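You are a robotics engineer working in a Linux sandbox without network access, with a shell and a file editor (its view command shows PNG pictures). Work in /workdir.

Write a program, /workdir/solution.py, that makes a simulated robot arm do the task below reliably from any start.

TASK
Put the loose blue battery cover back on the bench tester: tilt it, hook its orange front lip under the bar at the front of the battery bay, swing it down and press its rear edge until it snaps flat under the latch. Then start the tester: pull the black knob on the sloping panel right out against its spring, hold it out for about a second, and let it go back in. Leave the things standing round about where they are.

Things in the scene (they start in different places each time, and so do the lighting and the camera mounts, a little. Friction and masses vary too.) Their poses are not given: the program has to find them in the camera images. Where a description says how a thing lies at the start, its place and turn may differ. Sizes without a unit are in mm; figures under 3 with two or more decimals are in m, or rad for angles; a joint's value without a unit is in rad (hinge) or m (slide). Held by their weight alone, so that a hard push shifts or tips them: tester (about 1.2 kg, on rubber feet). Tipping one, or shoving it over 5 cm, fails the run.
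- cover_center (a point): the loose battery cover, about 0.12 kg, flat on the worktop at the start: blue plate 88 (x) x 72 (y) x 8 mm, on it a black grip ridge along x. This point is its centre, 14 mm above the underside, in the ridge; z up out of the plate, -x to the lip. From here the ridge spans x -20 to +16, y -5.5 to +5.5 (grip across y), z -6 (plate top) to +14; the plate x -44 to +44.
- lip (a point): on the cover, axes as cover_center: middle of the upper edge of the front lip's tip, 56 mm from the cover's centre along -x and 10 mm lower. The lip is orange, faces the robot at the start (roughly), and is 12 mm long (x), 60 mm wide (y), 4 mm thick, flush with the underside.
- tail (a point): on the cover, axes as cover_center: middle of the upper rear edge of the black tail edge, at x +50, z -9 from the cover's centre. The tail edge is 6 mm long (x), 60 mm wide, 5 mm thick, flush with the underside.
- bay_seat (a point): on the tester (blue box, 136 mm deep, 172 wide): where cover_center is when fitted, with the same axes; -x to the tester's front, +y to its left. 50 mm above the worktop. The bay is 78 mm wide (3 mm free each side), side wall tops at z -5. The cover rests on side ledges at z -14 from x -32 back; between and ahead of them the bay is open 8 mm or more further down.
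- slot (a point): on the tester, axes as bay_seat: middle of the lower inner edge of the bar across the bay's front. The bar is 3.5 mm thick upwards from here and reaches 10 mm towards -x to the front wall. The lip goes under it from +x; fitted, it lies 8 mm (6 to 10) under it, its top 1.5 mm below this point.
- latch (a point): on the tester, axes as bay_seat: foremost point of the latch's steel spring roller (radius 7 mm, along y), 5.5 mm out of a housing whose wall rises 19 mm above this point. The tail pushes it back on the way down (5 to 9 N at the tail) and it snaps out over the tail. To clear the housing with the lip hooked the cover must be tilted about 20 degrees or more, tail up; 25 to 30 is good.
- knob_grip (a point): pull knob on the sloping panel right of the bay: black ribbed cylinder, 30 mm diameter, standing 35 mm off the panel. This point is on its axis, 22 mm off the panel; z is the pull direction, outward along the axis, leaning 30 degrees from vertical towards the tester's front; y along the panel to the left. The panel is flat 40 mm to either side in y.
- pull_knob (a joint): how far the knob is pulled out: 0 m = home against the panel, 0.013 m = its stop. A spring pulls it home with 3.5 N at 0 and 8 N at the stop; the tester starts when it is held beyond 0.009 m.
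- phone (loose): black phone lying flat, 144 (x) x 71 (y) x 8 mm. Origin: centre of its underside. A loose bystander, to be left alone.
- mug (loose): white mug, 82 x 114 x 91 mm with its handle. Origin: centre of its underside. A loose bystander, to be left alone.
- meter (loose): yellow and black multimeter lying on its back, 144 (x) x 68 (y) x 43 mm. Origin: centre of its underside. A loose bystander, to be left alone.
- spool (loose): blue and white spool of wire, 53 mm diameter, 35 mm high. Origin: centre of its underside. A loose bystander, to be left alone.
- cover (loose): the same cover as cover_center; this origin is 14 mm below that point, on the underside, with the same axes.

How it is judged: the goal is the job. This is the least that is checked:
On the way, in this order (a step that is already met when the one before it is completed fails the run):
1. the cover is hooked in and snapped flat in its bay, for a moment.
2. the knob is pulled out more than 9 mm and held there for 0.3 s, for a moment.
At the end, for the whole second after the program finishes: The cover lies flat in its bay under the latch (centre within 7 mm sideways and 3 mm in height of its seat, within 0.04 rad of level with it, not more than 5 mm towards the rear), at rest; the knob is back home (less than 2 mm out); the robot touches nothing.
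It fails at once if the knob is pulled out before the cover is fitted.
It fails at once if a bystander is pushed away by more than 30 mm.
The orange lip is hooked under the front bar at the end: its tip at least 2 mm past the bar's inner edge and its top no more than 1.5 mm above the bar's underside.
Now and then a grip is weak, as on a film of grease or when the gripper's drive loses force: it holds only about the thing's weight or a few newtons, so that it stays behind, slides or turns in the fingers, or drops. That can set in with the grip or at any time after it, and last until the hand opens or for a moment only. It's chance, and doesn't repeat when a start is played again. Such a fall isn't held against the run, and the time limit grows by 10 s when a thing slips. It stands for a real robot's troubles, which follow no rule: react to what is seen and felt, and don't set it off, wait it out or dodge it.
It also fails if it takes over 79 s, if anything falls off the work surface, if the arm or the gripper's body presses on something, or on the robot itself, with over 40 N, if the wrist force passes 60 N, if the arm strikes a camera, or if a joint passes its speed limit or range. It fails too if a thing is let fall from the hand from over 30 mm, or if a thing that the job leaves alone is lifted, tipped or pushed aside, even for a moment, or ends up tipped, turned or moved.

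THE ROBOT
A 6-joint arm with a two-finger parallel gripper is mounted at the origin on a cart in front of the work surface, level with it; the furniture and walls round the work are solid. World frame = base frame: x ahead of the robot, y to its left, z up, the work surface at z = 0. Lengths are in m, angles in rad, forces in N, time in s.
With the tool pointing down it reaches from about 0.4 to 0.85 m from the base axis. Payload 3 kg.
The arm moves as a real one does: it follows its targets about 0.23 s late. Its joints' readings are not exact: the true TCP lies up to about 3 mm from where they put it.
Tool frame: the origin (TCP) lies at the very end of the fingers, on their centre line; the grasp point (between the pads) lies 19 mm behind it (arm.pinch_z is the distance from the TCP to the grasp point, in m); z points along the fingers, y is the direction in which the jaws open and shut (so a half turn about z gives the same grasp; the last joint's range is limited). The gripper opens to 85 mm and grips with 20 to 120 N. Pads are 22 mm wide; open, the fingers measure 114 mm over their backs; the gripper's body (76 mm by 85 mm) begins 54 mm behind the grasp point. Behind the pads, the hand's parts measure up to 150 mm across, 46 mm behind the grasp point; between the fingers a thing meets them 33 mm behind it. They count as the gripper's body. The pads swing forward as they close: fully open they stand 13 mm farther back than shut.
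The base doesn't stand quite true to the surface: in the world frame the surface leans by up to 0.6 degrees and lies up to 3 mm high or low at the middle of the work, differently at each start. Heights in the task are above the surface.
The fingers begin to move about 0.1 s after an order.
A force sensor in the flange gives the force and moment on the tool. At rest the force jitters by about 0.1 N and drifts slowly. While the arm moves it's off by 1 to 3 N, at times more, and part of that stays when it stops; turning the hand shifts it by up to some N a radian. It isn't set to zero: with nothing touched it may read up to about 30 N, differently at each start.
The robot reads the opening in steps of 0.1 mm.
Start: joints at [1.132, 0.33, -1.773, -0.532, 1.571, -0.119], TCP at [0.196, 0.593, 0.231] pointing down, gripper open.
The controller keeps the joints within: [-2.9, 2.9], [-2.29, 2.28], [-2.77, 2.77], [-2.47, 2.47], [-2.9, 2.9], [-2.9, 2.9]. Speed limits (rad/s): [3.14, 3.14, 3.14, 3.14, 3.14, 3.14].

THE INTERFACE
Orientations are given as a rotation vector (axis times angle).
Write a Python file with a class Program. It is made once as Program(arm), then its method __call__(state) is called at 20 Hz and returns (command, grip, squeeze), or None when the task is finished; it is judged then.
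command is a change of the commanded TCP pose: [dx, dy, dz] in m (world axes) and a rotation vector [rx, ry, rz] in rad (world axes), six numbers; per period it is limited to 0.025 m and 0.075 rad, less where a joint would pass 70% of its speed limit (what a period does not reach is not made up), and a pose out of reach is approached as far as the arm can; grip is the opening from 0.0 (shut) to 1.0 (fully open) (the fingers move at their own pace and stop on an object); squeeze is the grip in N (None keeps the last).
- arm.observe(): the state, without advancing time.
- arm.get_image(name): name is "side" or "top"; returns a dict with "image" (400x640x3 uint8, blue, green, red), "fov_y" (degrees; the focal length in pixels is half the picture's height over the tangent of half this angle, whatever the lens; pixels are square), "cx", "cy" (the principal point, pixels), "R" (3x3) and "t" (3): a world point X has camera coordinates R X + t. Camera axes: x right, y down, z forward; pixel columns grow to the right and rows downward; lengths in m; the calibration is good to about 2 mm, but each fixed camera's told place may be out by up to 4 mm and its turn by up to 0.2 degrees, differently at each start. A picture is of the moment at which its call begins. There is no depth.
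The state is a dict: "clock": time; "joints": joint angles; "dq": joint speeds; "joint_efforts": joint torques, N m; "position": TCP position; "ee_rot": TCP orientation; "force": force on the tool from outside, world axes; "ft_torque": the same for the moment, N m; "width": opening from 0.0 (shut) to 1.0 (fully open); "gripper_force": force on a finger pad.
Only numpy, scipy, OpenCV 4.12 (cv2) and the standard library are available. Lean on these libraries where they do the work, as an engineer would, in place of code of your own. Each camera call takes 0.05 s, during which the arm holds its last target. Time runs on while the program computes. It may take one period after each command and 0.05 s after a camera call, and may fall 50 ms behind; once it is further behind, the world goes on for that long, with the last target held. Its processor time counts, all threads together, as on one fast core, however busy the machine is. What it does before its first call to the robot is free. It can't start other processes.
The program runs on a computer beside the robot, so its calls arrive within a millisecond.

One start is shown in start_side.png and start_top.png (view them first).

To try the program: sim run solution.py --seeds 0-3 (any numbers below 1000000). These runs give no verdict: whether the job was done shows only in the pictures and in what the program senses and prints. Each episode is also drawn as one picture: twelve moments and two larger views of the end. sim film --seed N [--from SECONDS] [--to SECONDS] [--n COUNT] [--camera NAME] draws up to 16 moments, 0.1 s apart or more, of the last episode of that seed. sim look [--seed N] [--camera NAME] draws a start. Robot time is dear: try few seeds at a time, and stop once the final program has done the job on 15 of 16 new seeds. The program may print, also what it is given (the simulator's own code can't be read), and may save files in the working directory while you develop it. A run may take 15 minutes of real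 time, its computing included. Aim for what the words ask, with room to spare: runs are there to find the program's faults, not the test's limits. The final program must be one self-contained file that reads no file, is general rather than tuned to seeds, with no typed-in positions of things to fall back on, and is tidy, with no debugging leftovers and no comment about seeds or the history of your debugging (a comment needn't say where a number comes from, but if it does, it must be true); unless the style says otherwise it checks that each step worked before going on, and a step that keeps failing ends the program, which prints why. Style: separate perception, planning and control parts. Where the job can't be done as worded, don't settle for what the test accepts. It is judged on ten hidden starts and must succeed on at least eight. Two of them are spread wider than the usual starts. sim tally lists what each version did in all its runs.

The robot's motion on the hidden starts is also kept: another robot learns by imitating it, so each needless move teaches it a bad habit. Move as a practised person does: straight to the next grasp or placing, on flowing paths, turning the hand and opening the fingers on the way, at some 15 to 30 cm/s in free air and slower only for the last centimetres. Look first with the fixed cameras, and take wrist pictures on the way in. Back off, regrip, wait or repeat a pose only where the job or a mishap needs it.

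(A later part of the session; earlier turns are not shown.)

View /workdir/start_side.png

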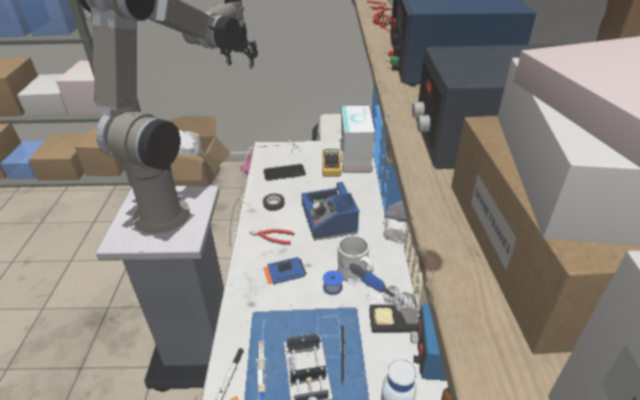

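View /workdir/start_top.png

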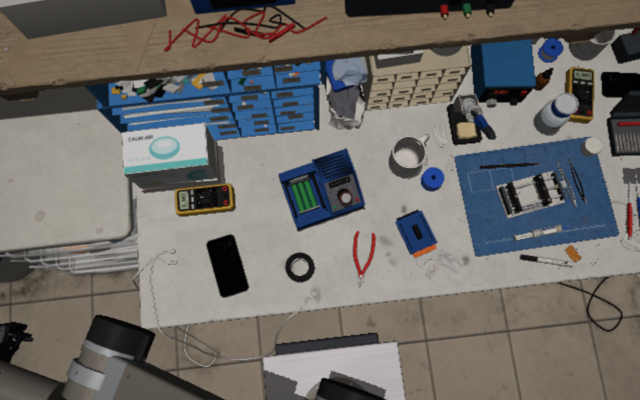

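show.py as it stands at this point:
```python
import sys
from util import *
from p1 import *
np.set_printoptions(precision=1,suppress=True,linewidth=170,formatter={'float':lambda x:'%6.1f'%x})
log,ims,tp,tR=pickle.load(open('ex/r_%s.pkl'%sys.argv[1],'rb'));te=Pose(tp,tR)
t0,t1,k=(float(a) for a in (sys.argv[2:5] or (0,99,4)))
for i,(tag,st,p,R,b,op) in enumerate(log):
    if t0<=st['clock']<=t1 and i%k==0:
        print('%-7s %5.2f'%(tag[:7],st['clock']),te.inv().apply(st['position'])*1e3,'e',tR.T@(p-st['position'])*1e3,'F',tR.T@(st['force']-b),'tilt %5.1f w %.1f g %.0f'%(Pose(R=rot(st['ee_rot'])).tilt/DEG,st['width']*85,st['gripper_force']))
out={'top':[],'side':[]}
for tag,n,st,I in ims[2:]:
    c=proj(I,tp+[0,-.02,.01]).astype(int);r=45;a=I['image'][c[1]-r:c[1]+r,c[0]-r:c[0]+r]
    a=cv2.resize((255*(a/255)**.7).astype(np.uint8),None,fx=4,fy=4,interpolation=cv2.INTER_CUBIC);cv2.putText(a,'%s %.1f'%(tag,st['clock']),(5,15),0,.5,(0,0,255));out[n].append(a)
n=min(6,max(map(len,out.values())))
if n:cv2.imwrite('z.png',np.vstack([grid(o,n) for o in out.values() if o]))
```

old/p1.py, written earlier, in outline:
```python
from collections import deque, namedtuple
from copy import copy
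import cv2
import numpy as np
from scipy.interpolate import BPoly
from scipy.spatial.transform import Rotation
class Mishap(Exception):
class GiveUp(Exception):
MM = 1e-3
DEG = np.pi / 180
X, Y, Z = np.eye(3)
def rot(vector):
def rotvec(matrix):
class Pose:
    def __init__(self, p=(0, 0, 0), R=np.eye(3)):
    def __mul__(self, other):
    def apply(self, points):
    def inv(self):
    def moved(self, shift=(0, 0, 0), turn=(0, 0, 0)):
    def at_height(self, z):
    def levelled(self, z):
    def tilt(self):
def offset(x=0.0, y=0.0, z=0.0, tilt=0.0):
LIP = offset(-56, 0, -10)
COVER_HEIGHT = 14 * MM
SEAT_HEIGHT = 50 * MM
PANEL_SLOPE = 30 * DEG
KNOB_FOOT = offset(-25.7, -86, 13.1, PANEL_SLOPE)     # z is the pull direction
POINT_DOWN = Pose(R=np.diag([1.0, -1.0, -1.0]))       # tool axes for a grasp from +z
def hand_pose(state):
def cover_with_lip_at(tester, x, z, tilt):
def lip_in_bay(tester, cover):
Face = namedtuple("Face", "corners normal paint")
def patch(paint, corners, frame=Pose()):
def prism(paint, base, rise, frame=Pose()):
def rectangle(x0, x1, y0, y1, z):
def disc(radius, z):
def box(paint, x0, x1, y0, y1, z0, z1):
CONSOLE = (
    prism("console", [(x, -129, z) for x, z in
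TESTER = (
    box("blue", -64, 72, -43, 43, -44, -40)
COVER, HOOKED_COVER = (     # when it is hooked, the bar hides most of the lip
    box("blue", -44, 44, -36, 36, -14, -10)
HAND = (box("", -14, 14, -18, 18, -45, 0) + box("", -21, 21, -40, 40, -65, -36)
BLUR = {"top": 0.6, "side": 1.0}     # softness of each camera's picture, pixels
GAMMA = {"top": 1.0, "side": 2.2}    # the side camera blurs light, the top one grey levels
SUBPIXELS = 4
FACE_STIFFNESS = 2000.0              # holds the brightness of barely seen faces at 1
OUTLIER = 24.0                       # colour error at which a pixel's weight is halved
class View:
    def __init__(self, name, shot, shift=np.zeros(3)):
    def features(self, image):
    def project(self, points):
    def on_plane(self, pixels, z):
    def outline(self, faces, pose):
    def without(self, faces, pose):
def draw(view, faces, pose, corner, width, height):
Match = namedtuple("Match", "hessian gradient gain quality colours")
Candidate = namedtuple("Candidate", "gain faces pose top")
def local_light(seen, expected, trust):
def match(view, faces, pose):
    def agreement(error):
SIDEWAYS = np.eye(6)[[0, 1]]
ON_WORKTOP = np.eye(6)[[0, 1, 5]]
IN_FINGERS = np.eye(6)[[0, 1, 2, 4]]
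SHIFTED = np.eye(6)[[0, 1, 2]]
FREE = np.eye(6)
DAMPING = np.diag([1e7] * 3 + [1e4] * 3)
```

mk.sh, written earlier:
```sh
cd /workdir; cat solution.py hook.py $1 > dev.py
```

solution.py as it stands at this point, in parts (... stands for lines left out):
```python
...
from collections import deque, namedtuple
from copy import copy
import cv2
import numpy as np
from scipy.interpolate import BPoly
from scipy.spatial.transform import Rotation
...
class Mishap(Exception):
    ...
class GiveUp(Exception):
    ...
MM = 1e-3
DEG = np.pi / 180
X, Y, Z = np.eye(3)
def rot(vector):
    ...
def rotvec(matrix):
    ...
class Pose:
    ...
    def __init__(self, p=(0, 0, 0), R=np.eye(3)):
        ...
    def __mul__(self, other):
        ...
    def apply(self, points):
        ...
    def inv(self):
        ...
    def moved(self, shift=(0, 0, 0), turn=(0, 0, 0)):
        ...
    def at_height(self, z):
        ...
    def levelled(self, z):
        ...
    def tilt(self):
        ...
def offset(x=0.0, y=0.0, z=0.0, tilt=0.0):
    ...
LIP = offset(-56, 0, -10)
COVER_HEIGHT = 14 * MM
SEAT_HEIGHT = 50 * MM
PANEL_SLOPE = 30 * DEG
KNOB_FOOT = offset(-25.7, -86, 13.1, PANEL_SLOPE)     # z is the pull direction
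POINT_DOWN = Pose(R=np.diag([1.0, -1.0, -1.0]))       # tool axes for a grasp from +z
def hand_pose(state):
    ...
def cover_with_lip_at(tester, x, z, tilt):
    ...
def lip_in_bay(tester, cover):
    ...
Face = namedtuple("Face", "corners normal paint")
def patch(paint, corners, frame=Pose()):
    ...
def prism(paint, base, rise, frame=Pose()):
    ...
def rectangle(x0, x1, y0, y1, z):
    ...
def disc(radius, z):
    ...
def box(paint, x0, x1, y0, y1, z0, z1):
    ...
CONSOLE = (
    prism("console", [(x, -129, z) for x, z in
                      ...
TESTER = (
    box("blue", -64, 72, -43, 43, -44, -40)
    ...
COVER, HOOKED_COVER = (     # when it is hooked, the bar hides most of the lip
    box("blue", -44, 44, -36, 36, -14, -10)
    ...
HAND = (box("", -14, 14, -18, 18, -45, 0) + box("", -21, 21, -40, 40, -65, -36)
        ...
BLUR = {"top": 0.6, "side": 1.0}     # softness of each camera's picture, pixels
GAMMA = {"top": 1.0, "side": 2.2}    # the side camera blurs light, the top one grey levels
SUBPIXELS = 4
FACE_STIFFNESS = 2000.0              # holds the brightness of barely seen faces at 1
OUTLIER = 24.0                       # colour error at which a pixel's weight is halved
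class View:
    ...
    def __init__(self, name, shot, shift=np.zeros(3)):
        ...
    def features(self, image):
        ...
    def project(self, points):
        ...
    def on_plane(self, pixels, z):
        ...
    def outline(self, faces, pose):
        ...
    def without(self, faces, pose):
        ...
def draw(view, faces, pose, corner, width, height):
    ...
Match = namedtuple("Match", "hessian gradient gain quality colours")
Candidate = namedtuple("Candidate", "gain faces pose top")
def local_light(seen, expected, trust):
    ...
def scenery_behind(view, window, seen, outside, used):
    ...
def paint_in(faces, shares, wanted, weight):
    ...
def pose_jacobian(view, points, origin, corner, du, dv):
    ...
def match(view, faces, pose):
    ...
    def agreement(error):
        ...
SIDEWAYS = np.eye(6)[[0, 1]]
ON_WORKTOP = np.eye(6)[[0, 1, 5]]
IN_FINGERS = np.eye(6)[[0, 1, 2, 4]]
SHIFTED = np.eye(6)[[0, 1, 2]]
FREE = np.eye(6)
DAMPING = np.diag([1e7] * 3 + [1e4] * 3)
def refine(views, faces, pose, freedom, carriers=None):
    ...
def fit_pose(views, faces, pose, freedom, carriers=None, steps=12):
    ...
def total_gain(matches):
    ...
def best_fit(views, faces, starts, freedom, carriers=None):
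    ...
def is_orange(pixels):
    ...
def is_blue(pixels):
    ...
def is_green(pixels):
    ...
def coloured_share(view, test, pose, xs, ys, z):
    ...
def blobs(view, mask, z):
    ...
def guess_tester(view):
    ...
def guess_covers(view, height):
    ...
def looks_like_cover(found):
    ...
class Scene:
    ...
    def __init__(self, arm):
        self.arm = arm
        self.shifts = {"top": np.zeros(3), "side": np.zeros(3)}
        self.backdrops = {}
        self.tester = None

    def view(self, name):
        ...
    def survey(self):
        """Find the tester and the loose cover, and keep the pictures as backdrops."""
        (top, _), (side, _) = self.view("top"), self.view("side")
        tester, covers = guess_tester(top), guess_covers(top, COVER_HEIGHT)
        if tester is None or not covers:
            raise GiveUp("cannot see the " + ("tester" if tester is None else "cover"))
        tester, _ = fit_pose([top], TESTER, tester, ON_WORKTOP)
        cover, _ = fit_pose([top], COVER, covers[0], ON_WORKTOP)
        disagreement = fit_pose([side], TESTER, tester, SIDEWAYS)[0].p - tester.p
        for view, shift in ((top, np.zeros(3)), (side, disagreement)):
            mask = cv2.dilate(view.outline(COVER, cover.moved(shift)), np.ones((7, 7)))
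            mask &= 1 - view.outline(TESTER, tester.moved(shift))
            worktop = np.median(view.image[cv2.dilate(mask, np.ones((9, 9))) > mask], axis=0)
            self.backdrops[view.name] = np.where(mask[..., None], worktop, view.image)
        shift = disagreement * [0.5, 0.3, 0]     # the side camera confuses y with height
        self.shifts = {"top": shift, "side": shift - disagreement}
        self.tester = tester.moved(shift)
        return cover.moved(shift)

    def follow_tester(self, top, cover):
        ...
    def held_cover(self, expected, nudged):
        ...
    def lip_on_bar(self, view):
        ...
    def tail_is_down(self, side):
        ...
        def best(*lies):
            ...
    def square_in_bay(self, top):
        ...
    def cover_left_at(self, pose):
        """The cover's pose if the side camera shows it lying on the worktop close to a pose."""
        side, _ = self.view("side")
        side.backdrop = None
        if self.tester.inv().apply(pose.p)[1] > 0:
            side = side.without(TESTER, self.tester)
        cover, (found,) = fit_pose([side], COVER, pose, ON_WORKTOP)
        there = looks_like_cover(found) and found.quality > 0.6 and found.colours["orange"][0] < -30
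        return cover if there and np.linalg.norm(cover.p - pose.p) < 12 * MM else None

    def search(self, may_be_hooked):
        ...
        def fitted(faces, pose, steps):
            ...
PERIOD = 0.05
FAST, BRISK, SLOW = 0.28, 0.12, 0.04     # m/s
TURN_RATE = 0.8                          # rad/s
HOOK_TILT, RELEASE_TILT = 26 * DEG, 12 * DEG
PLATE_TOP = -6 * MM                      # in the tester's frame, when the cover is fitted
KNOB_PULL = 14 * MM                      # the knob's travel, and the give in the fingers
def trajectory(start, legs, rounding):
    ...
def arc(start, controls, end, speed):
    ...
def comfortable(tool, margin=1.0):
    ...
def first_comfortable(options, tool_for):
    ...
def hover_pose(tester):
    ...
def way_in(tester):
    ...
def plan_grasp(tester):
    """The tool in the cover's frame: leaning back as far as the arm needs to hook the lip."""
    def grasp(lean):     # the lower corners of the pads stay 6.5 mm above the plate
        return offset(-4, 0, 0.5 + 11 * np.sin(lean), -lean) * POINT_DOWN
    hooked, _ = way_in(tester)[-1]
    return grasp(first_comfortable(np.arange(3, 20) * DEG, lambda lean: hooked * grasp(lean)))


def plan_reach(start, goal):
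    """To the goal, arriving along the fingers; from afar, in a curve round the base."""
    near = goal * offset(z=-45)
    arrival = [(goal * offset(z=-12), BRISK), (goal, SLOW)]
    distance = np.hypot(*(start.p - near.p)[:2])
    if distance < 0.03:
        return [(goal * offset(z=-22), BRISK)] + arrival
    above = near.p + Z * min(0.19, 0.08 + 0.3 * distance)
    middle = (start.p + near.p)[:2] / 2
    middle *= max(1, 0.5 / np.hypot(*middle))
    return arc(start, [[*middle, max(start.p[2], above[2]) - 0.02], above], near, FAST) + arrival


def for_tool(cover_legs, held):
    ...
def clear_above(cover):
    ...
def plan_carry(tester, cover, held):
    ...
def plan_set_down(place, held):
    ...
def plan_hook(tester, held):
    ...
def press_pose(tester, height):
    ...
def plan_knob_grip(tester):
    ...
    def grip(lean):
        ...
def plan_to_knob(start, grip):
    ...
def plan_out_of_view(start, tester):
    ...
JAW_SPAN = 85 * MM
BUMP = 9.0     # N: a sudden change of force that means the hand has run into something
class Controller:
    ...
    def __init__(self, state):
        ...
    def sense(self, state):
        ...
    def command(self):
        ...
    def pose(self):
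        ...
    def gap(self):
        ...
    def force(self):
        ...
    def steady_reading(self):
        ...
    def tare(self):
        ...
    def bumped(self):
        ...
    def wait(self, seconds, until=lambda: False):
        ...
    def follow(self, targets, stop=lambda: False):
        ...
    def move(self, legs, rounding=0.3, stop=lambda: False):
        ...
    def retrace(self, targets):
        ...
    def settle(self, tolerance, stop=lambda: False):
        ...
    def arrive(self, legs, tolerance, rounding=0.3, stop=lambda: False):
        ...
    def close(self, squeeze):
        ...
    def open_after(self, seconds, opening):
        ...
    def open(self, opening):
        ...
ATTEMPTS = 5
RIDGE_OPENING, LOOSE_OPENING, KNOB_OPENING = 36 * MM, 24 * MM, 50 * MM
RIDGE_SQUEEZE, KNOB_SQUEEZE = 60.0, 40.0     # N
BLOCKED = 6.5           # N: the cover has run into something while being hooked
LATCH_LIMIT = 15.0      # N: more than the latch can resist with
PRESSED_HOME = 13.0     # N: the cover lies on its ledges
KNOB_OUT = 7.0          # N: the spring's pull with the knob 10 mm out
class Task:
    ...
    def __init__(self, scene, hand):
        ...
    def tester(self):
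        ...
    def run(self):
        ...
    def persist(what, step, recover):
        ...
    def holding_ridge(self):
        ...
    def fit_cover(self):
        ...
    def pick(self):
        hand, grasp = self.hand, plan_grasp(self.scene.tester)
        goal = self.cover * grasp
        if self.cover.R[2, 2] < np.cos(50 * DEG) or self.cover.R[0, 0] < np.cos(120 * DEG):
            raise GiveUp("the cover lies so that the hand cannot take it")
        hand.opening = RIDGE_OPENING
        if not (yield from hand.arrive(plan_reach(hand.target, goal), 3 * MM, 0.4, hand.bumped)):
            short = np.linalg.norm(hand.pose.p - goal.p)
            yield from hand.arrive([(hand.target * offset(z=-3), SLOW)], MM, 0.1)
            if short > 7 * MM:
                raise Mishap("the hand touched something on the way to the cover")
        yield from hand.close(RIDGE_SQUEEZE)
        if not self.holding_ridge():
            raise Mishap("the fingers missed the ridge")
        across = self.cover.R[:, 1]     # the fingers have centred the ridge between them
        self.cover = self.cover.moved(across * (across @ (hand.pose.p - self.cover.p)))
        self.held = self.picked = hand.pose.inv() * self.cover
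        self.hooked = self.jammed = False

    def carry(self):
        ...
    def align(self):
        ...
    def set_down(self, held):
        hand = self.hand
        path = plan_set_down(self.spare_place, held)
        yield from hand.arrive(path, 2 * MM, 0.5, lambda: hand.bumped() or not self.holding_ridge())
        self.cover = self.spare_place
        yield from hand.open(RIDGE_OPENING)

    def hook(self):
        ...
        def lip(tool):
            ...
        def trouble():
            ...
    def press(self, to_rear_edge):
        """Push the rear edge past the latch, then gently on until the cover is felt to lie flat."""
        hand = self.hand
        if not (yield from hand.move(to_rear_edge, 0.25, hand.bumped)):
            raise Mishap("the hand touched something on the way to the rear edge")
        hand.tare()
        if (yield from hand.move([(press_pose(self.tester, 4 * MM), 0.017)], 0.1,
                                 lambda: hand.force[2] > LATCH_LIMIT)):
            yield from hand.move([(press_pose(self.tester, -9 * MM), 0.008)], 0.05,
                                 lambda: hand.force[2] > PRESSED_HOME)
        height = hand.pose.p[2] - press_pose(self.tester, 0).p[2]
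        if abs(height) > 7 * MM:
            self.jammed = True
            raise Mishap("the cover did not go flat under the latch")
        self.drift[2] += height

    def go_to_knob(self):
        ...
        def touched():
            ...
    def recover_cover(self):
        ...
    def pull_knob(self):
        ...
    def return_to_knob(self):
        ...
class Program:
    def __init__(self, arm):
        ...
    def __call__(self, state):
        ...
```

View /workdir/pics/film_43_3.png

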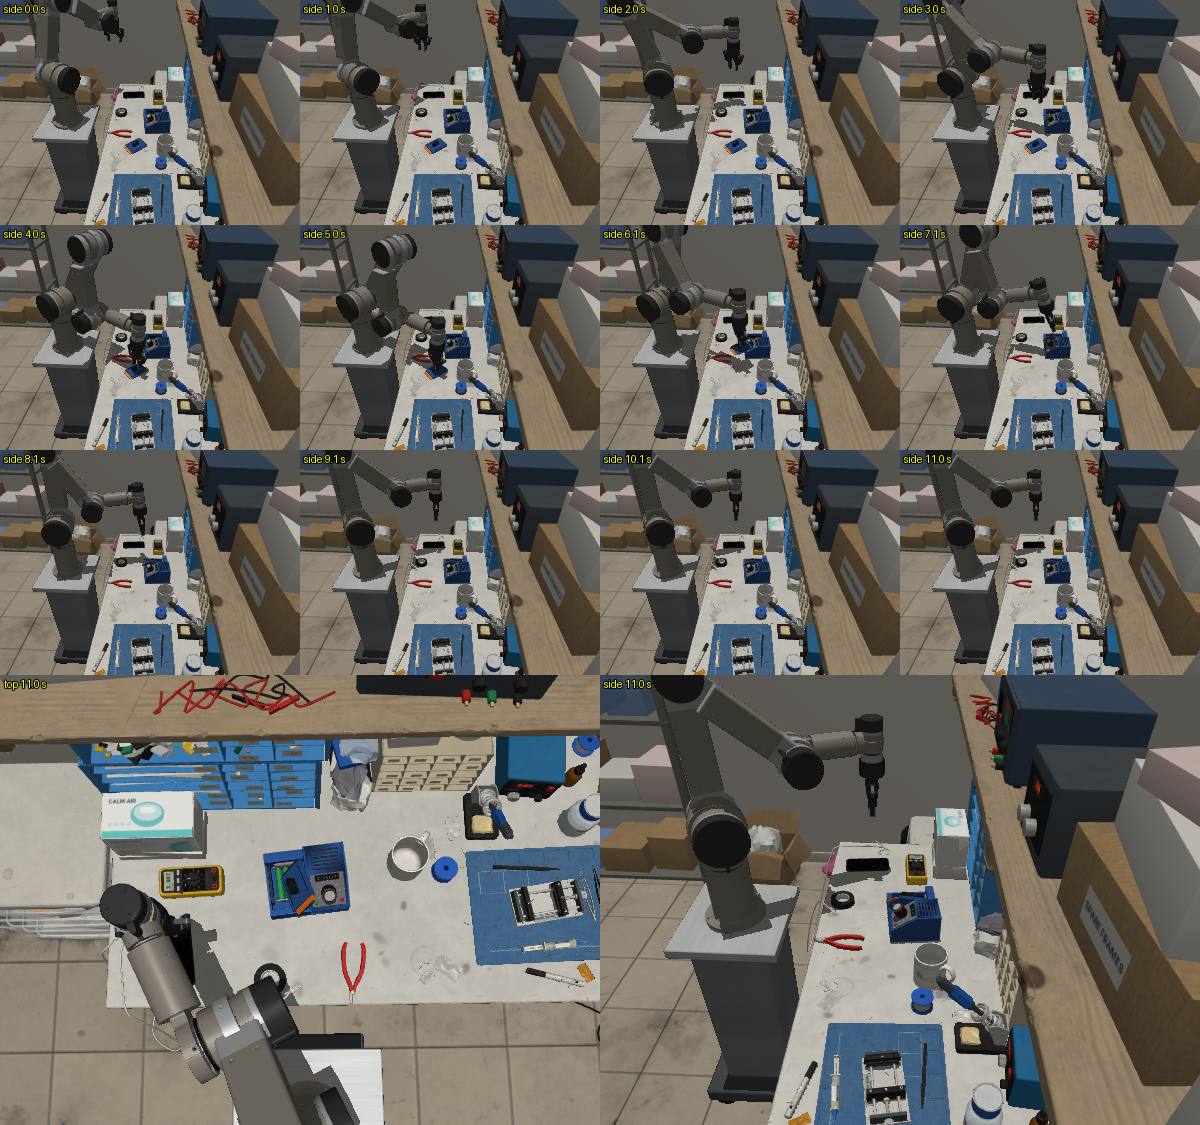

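```bash
cd /workdir; cat > e.py <<'EOF'
s=open('solution.py').read()
def rep(a,b):
    global s
    assert s.count(a)==1,(s.count(a),a)
    s=s.replace(a,b)
rep('''        hand, grasp = self.hand, plan_grasp(self.scene.tester)
        goal = self.cover * grasp
        if self.cover.R[2, 2] < np.cos(50 * DEG) or self.cover.R[0, 0] < np.cos(120 * DEG):
            raise GiveUp("the cover lies so that the hand cannot take it")
''','''        hand = self.hand
        if self.cover.R[2, 2] < np.cos(65 * DEG) or self.cover.R[0, 0] < np.cos(120 * DEG):
            raise GiveUp("the cover lies so that the hand cannot take it")
        self.cover = as_gripped(self.cover)
        goal = self.cover * plan_grasp(self.scene.tester)
''')
rep('''def plan_reach(start, goal):''','''def as_gripped(cover):
    """The hand leans sideways only so far; the fingers right the cover by the rest as they shut."""
    roll = np.arcsin(cover.R[2, 1])
    return cover * Pose(R=rot((np.clip(roll, -35 * DEG, 35 * DEG) - roll) * X))


def plan_reach(start, goal):''')
open('solution.py','w').write(s)
EOF
python3 e.py; sh mk.sh inj.py; sim run dev.py --seeds 3,105,129,121
```

```text
seed 3: ran (26.67 s, 0.78 s of it while the program computed)
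  peaks (forces smoothed over 0.04 s; joint_speed as a share of its limit): {'wrist_N': 27.67, 'joint_speed': 0.52}
  printed:
     pick 0.0-4.7 tester [501.94  33.39  50.  ] 6 cover [ 410.09 -194.49   14.  ] lean 4
    INJECT carry 6.5 [ 0.47 -0.07  0.14]
    Attempt 1 to fit the cover: the cover slipped out of the fingers.
      search False [ -6.82 -13.04  17.02] [-49.93  10.69  19.35]
     pick 8.7-12.2 tester [501.94  33.39  50.  ] 6 cover [496.62  19.61  67.09] lean 4
      fit held [ 1.98 -4.63  8.45] 4.2 [(289, 0.93), (265, 0.82)]
     align 14.5-14.6 drift [ 1.12  4.54 -3.  ]
     hook 14.6-17.3 Fmax [1.93 2.24 8.17] Fmin [-0.81 -0.94 -0.92]
     press 17.3-19.7 drift [ 1.12  4.54 -2.22]
     pull_knob 21.4-24.5 pull 8.3 (pre-tare 9.5)
    Done: the cover is fitted and the knob was pulled.
    key 0.01422
seed 105: ran (23.02 s, 0.12 s of it while the program computed)
  peaks (forces smoothed over 0.04 s; joint_speed as a share of its limit): {'wrist_N': 14.05, 'joint_speed': 0.26}
  printed:
     pick 0.0-5.2 tester [465.25 111.01  50.  ] -0 cover [ 521.72 -274.78   14.  ] lean 7
    Attempt 1 to fit the cover: the cover slipped out of the fingers.
     pick 6.2-7.4 tester [465.25 111.01  50.  ] -0 cover [ 520.   -266.68   14.  ] lean 7
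      fit held [-2.62  3.65  1.47] -0.1 [(233, 0.94), (254, 0.92)]
     align 10.4-10.5 drift [ 2.71 -3.65  0.46]
     hook 10.5-14.1 Fmax [1.61 1.25 3.07] Fmin [-1.1  -1.09 -1.04]
     press 14.1-16.3 drift [ 2.71 -3.65  2.01]
     pull_knob 18.0-20.8 pull 8.3 (pre-tare 9.4)
    Done: the cover is fitted and the knob was pulled.
    key 0.04633
seed 129: ran (20.65 s)
  peaks (forces smoothed over 0.04 s; joint_speed as a share of its limit): {'wrist_N': 16.39, 'joint_speed': 0.34}
  printed:
     pick 0.0-5.0 tester [461.5  118.71  50.  ] 11 cover [ 519.46 -276.31   14.  ] lean 8
      fit held [-2.31  3.33  0.82] 1.6 [(219, 0.96), (275, 0.94)]
     align 8.2-8.3 drift [ 2.15 -3.33  0.56]
     hook 8.3-11.8 Fmax [1.68 1.14 1.58] Fmin [-1.3  -0.59 -0.46]
     press 11.8-14.1 drift [ 2.15 -3.33  1.97]
     pull_knob 15.8-18.6 pull 9.0 (pre-tare 8.6)
    Done: the cover is fitted and the knob was pulled.
    key 0.02268
seed 121: ran (20.65 s)
  peaks (forces smoothed over 0.04 s; joint_speed as a share of its limit): {'wrist_N': 18.56, 'joint_speed': 0.3}
  printed:
     pick 0.0-5.0 tester [460.59  88.36  50.  ] 2 cover [ 348.51 -297.88   14.  ] lean 11
      fit held [-1.54 -0.16  0.28] 2.0 [(152, 0.93), (329, 0.89)]
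     align 8.2-8.3 drift [ 1.07 -0.01  0.67]
     hook 8.3-11.4 Fmax [1.49 1.18 1.44] Fmin [-0.63 -0.61 -0.81]
     press 11.4-13.9 drift [ 1.07 -0.01 -0.08]
     pull_knob 15.7-18.4 pull 8.6 (pre-tare 9.0)
    Done: the cover is fitted and the knob was pulled.
    key 0.04293
seed 3 drawn, picture: /workdir/pics/film_47_3.png
seed 105 drawn, picture: /workdir/pics/film_47_105.png
seed 121 drawn, picture: /workdir/pics/film_47_121.png
seed 129 drawn, picture: /workdir/pics/film_47_129.png
4 run
```

```bash
cd /workdir; python3 show.py 0.04633 4.6 7.6 1 | cut -c1-170
```

View /workdir/pics/film_47_105.png

```text
Traceback (most recent call last):
  File "/workdir/show.py", line 3, in <module>
    from p1 import *
ModuleNotFoundError: No module named 'p1'
```

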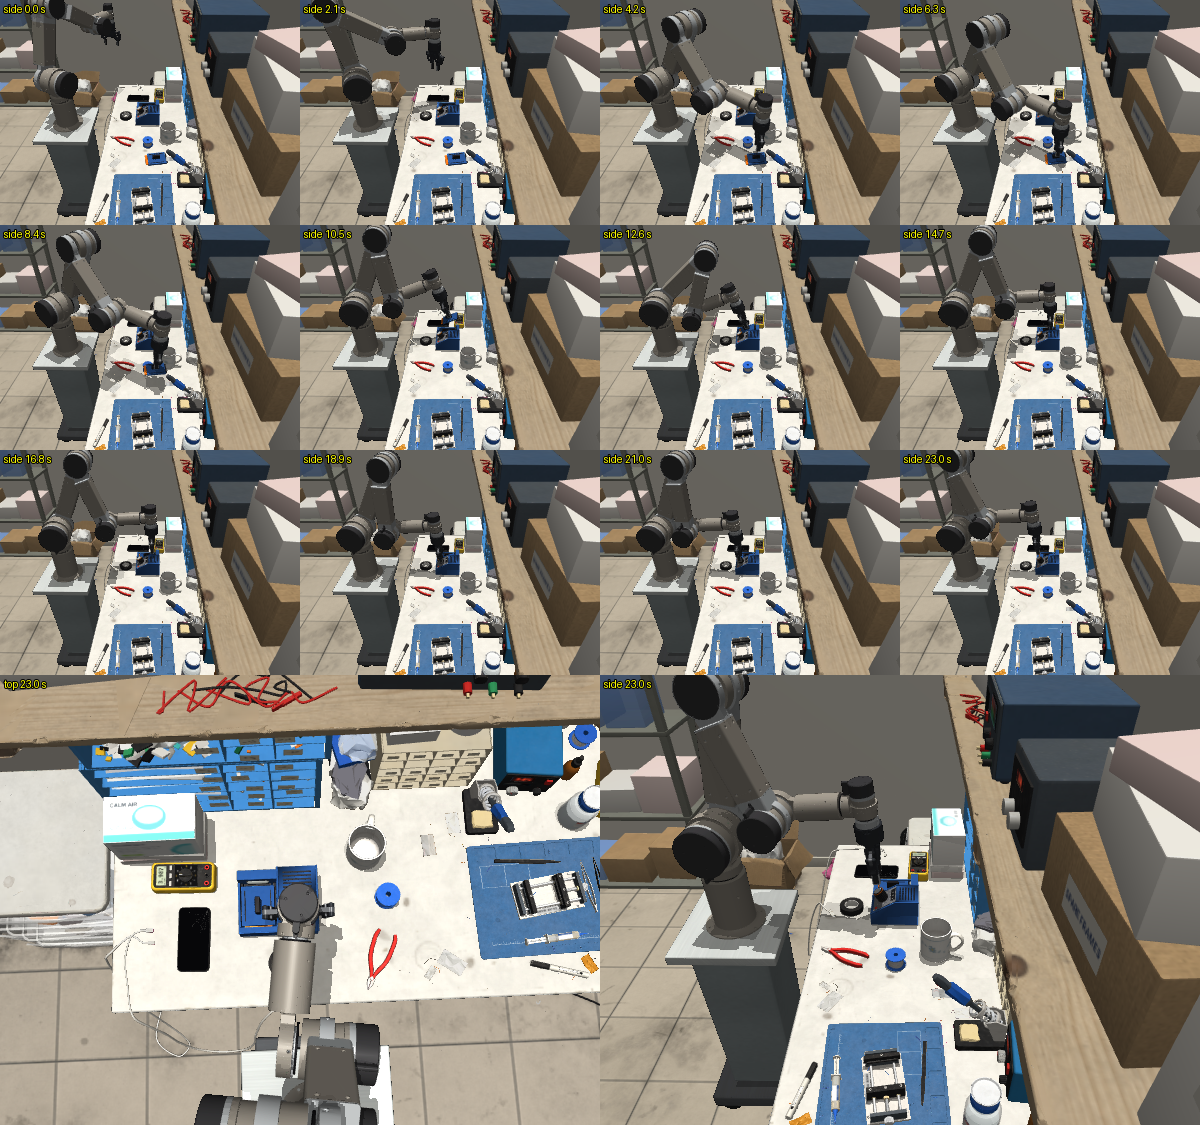

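```bash
cd /workdir; sed -i 's/from p1 import/from solution import/' show.py; python3 show.py 0.04633 4.6 7.6 1 | cut -c1-170; cat show.py
```

```text
pick     4.62 [  55.9 -386.1  -23.1] e [  -2.9   -0.2  -11.0] F [   3.6   -1.7   -0.9] tilt  -6.7 w 36.0 g 0
pick     4.67 [  55.2 -386.1  -26.0] e [  -2.2   -0.2   -8.2] F [   3.4   -1.2    0.1] tilt  -6.7 w 36.0 g 0
pick     4.72 [  54.6 -386.1  -28.2] e [  -1.7   -0.2   -6.0] F [   2.9   -2.0    0.3] tilt  -6.8 w 36.0 g 0
pick     4.77 [  54.3 -386.1  -29.8] e [  -1.3   -0.2   -4.4] F [   3.0   -2.2    0.6] tilt  -6.8 w 36.0 g 0
pick     4.82 [  54.0 -386.1  -31.0] e [  -1.0   -0.2   -3.2] F [   3.0   -2.2    0.2] tilt  -6.8 w 36.0 g 0
pick     4.87 [  53.8 -386.1  -31.8] e [  -0.8   -0.2   -2.4] F [   2.8   -2.4   -0.5] tilt  -6.9 w 36.0 g 0
pick     4.92 [  53.6 -386.1  -32.3] e [  -0.6   -0.2   -1.8] F [   3.0   -2.4   -0.2] tilt  -6.9 w 36.0 g 0
pick     4.97 [  53.5 -386.1  -32.7] e [  -0.5   -0.2   -1.4] F [   3.0   -2.2   -0.2] tilt  -6.9 w 36.0 g 0
pick     5.02 [  53.4 -386.1  -33.0] e [  -0.4   -0.2   -1.2] F [   3.0   -2.1   -0.2] tilt  -6.9 w 30.1 g 0
pick     5.07 [  53.4 -386.1  -33.2] e [  -0.4   -0.2   -1.0] F [   3.1   -2.3   -0.3] tilt  -6.9 w 22.8 g 0
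pick     5.12 [  53.3 -386.1  -33.3] e [  -0.3   -0.1   -0.9] F [   2.8   -1.8   -0.7] tilt  -6.9 w 15.3 g 0
carry    5.17 [  53.5 -386.2  -33.1] e [  -0.5   -0.0   -1.0] F [   5.2   -3.2    5.4] tilt  -6.9 w 9.2 g 63
carry    5.22 [  53.5 -386.3  -33.1] e [  -0.5   -0.0   -0.8] F [   1.9   -1.5    4.6] tilt  -6.9 w 9.2 g 63
carry    5.27 [  53.5 -386.3  -33.1] e [  -0.5   -0.0   -0.3] F [   2.2   -1.6    4.7] tilt  -6.9 w 9.2 g 63
carry    5.32 [  53.5 -386.3  -33.1] e [  -0.5   -0.0    0.8] F [   2.2   -1.6    4.7] tilt  -6.9 w 9.2 g 63
carry    5.37 [  53.5 -386.3  -33.1] e [  -0.4   -0.0    2.5] F [   2.2   -1.9    4.6] tilt  -6.9 w 9.2 g 63
carry    5.42 [  53.5 -386.2  -33.1] e [  -0.3   -0.0    5.2] F [   2.3   -2.4   -1.3] tilt  -6.9 w 10.4 g 21
carry    5.47 [  53.5 -386.2  -33.1] e [  -0.3   -0.0    8.9] F [   3.0   -2.8   -0.1] tilt  -6.9 w 10.8 g 8
carry    5.52 [  53.5 -386.2  -33.1] e [  -0.2   -0.0   13.9] F [   3.0   -2.6   -0.1] tilt  -6.9 w 10.8 g 6
carry    5.57 [  53.4 -386.2  -33.0] e [  -0.0   -0.1   20.1] F [   3.6   -3.1   -0.3] tilt  -6.9 w 10.8 g 6
carry    5.62 [  52.7 -385.7  -32.0] e [   0.7   -0.5   26.5] F [   2.6   -2.1   -1.6] tilt  -7.0 w 10.8 g 6
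carry    5.67 [  52.5 -385.6  -29.2] e [   0.9   -0.6   32.1] F [   2.6   -1.8   -1.3] tilt  -7.0 w 10.8 g 5
carry    5.72 [  52.7 -385.7  -24.9] e [   0.8   -0.5   37.1] F [   3.0   -1.7   -2.7] tilt  -7.0 w 10.8 g 4
carry    5.77 [  52.8 -385.8  -19.6] e [   0.7   -0.4   41.4] F [   3.3   -1.2   -0.6] tilt  -7.0 w 10.8 g 2
recover  5.82 [  52.8 -385.8  -13.5] e [   0.2   -0.1   11.3] F [   2.6   -2.7   -1.2] tilt  -7.0 w 3.9 g 0
recover  5.87 [  52.6 -385.6   -6.8] e [   0.2   -0.1   -6.7] F [   3.5   -1.9   -1.5] tilt  -7.0 w 0.1 g 0
recover  5.92 [  52.3 -385.5   -0.9] e [   0.5   -0.3  -12.6] F [   2.3   -1.8    1.4] tilt  -7.0 w 0.0 g 0
recover  5.97 [  52.4 -385.5    0.7] e [   0.5   -0.3  -14.2] F [   3.6   -2.7   -0.3] tilt  -7.0 w 5.9 g 0
recover  6.02 [  52.2 -385.4    0.1] e [   0.6   -0.4  -13.6] F [   1.6   -0.9   -0.8] tilt  -7.0 w 13.2 g 0
recover  6.07 [  52.4 -385.5   -2.1] e [   0.5   -0.3  -11.4] F [   2.6   -1.3   -0.0] tilt  -7.0 w 20.7 g 0
recover  6.12 [  52.9 -385.8   -4.3] e [  -0.0    0.0   -9.1] F [   3.1   -2.2    0.3] tilt  -6.9 w 28.2 g 0
pick     6.17 [  53.0 -385.9   -6.5] e [  -0.2    0.3   -6.9] F [   2.7   -1.5    0.2] tilt  -6.9 w 35.1 g 0
pick     6.27 [  53.1 -386.0   -9.6] e [  -0.2    0.9   -3.8] F [   2.9   -2.9   -0.4] tilt  -6.9 w 36.0 g 0
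pick     6.32 [  53.1 -386.0  -10.5] e [  -0.1    2.1   -3.2] F [   2.7   -2.1   -0.3] tilt  -6.9 w 36.0 g 0
pick     6.37 [  53.1 -386.0  -11.1] e [  -0.1    3.8   -3.6] F [   2.6   -2.1   -0.3] tilt  -6.9 w 36.0 g 0
pick     6.42 [  53.2 -386.0  -11.5] e [  -0.1    5.5   -5.0] F [   3.1   -1.9   -0.5] tilt  -6.9 w 36.0 g 0
pick     6.47 [  53.3 -386.1  -11.7] e [  -0.3    7.0   -7.3] F [   2.8   -2.1   -0.4] tilt  -6.9 w 36.0 g 0
pick     6.52 [  53.3 -386.1  -12.1] e [  -0.6    7.9   -9.7] F [   2.9   -2.7   -0.5] tilt  -6.9 w 36.0 g 0
pick     6.57 [  52.7 -385.7  -13.1] e [  -0.3    7.8  -11.5] F [   2.5   -2.2    0.5] tilt  -6.9 w 36.0 g 0
pick     6.62 [  52.0 -385.3  -14.5] e [   0.1    7.4  -12.5] F [   3.1   -3.2    0.7] tilt  -6.9 w 36.0 g 0
pick     6.67 [  51.6 -384.6  -16.3] e [   0.3    6.7  -12.7] F [   3.0   -2.9    1.1] tilt  -6.9 w 36.0 g 0
pick     6.72 [  51.5 -383.4  -18.4] e [   0.2    5.5  -12.4] F [   3.0   -2.4    0.4] tilt  -7.0 w 36.0 g 0
pick     6.77 [  51.4 -382.2  -20.7] e [   0.1    4.3  -11.5] F [   2.9   -1.9    0.2] tilt  -7.0 w 36.0 g 0
pick     6.82 [  51.4 -381.2  -23.0] e [  -0.0    3.3  -10.3] F [   2.8   -2.5    0.4] tilt  -7.0 w 36.0 g 0
pick     6.87 [  51.3 -380.5  -25.1] e [  -0.0    2.5   -8.7] F [   2.5   -2.0    0.3] tilt  -7.0 w 36.0 g 0
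pick     6.92 [  51.3 -379.8  -27.1] e [  -0.0    1.9   -7.0] F [   3.0   -1.4   -0.4] tilt  -7.0 w 36.0 g 0
pick     6.97 [  51.2 -379.4  -28.8] e [   0.0    1.4   -5.4] F [   2.6   -2.5   -0.9] tilt  -7.0 w 36.0 g 0
pick     7.02 [  51.3 -378.8  -30.2] e [  -0.1    0.9   -3.9] F [   3.0   -1.6   -0.5] tilt  -7.0 w 36.0 g 0
pick     7.07 [  51.3 -378.5  -31.3] e [  -0.1    0.5   -2.9] F [   2.5   -2.6    0.2] tilt  -7.0 w 36.0 g 0
pick     7.12 [  51.3 -378.3  -32.1] e [  -0.1    0.3   -2.1] F [   2.2   -2.6    0.1] tilt  -7.0 w 36.0 g 0
pick     7.17 [  51.3 -378.1  -32.6] e [  -0.1    0.2   -1.6] F [   2.6   -2.5    0.3] tilt  -7.0 w 36.0 g 0
pick     7.22 [  51.4 -378.0  -32.9] e [  -0.1    0.1   -1.2] F [   2.4   -3.1   -0.2] tilt  -6.9 w 30.1 g 0
pick     7.27 [  51.4 -378.0  -33.1] e [  -0.2    0.0   -1.1] F [   2.3   -2.5    0.1] tilt  -6.9 w 22.8 g 0
pick     7.32 [  51.4 -378.0  -33.2] e [  -0.2    0.1   -1.0] F [   2.0   -3.1    0.3] tilt  -6.9 w 15.3 g 0
carry    7.37 [  51.6 -378.1  -33.1] e [  -0.4    0.1   -1.0] F [   4.4   -4.0    5.0] tilt  -6.9 w 9.2 g 63
carry    7.42 [  51.7 -378.1  -33.1] e [  -0.4    0.1   -0.8] F [   1.5   -1.9    3.4] tilt  -6.9 w 9.2 g 62
carry    7.47 [  51.7 -378.1  -33.1] e [  -0.4    0.1   -0.3] F [   1.5   -2.1    3.4] tilt  -6.9 w 9.2 g 62
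carry    7.52 [  51.7 -378.1  -33.1] e [  -0.4    0.1    0.7] F [   1.6   -2.0    3.1] tilt  -6.9 w 9.2 g 62
carry    7.57 [  51.7 -378.1  -33.1] e [  -0.3    0.1    2.5] F [   1.6   -2.2    3.5] tilt  -6.9 w 9.2 g 62
import sys
from util import *
from solution import *
np.set_printoptions(precision=1,suppress=True,linewidth=170,formatter={'float':lambda x:'%6.1f'%x})
log,ims,tp,tR=pickle.load(open('ex/r_%s.pkl'%sys.argv[1],'rb'));te=Pose(tp,tR)
t0,t1,k=(float(a) for a in (sys.argv[2:5] or (0,99,4)))
for i,(tag,st,p,R,b,op) in enumerate(log):
    if t0<=st['clock']<=t1 and i%k==0:
        print('%-7s %5.2f'%(tag[:7],st['clock']),te.inv().apply(st['position'])*1e3,'e',tR.T@(p-st['position'])*1e3,'F',tR.T@(st['force']-b),'tilt %5.1f w %.1f g %.0f'%(Pose(R=rot(st['ee_rot'])).tilt/DEG,st['width']*85,st['gripper_force']))
out={'top':[],'side':[]}
for tag,n,st,I in ims[2:]:
    c=proj(I,tp+[0,-.02,.01]).astype(int);r=45;a=I['image'][c[1]-r:c[1]+r,c[0]-r:c[0]+r]
    a=cv2.resize((255*(a/255)**.7).astype(np.uint8),None,fx=4,fy=4,interpolation=cv2.INTER_CUBIC);cv2.putText(a,'%s %.1f'%(tag,st['clock']),(5,15),0,.5,(0,0,255));out[n].append(a)
n=min(6,max(map(len,out.values())))
if n:cv2.imwrite('z.png',np.vstack([grid(o,n) for o in out.values() if o]))
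```

```bash
cd /workdir; cat > e.py <<'EOF'
s=open('solution.py').read()
def rep(a,b):
    global s
    assert s.count(a)==1,(s.count(a),a)
    s=s.replace(a,b)
rep('''        self.backdrops = {}
        self.tester = None
''','''        self.backdrops = {}
        self.tester = None
        self.side_error = None     # how the side camera still misplaces the cover on the worktop
''')
rep('''        for view, shift in ((top, np.zeros(3)), (side, disagreement)):
''','''        expected = cover.moved(disagreement)
        self.side_error = fit_pose([side], COVER, expected, SIDEWAYS, steps=8)[0].p - expected.p
        for view, shift in ((top, np.zeros(3)), (side, disagreement)):
''')
rep('''        cover, (found,) = fit_pose([side], COVER, pose, ON_WORKTOP)
''','''        cover, (found,) = fit_pose([side], COVER, pose.moved(self.side_error), ON_WORKTOP)
        cover = cover.moved(-self.side_error)
''')
open('solution.py','w').write(s)
EOF
python3 e.py; cat > t12.py <<'EOF'
import pickle,glob,time
from solution import *
np.set_printoptions(precision=1,suppress=True)
class A:
    def __init__(s,ims): s.ims=ims;s.i=0
    def observe(s): return s.ims[s.i][2]
    def get_image(s,n):
        assert s.ims[s.i][1]==n; s.i+=1; return s.ims[s.i-1][3]
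for f in sorted(glob.glob('ex/r_*.pkl')):
    log,ims,tp,tR=pickle.load(open(f,'rb'));a=A(ims);sc=Scene(a);t=time.process_time();c=sc.survey();t=time.process_time()-t
    print(f,'%.2fs'%t,c.p*1e3,'err',sc.side_error*1e3,end=' ')
    if ims[2][1]=='side':
        r=sc.cover_left_at(c);print('relook',r and (r.p-c.p)*1e3,end='')
    print()
EOF
python3 t12.py
```

```text
ex/r_-0.00739.pkl 0.37s [390.  252.2  14. ] err [-1.2 -3.3  0. ] 
ex/r_-0.00978.pkl 0.43s [ 412.2 -188.7   14. ] err [-0.2 -1.6  0. ] 
ex/r_-0.01259.pkl 0.56s [515.2 169.   14. ] err [1.7 0.8 0. ] 
ex/r_-0.01479.pkl 0.62s [384.7 275.3  14. ] err [-1.3  3.2  0. ] 
ex/r_0.00124.pkl 0.48s [394.9 242.4  14. ] err [-0.9 -2.   0. ] 
ex/r_0.00783.pkl 0.37s [ 451.6 -227.6   14. ] err [0.1 0.6 0. ] relook [-1.4  4.7  0. ]
ex/r_0.01422.pkl 0.35s [ 410.4 -194.9   14. ] err [0.1 1.9 0. ] 
ex/r_0.01823.pkl 0.38s [ 472.8 -277.4   14. ] err [ 0.8 -4.3  0. ] 
ex/r_0.02049.pkl 0.45s [ 420.1 -243.4   14. ] err [ 0.5 -2.5  0. ] relook None
ex/r_0.02058.pkl 0.32s [443.8 195.8  14. ] err [-2.1  6.1  0. ] 
ex/r_0.02268.pkl 0.43s [ 519.4 -276.4   14. ] err [-0.2 -1.7  0. ] 
ex/r_0.04285.pkl 0.38s [ 472.  -233.4   14. ] err [-0.6 -1.4  0. ] 
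ex/r_0.04293.pkl 0.29s [ 348.5 -297.8   14. ] err [ 1.9 -2.7  0. ] 
ex/r_0.04315.pkl 0.32s [531.  166.4  14. ] err [ 0.5 -3.6  0. ] 
ex/r_0.04633.pkl 0.32s [ 521.7 -274.8   14. ] err [-0.1  3.7  0. ] relook [-1.6  4.6  0. ]
```

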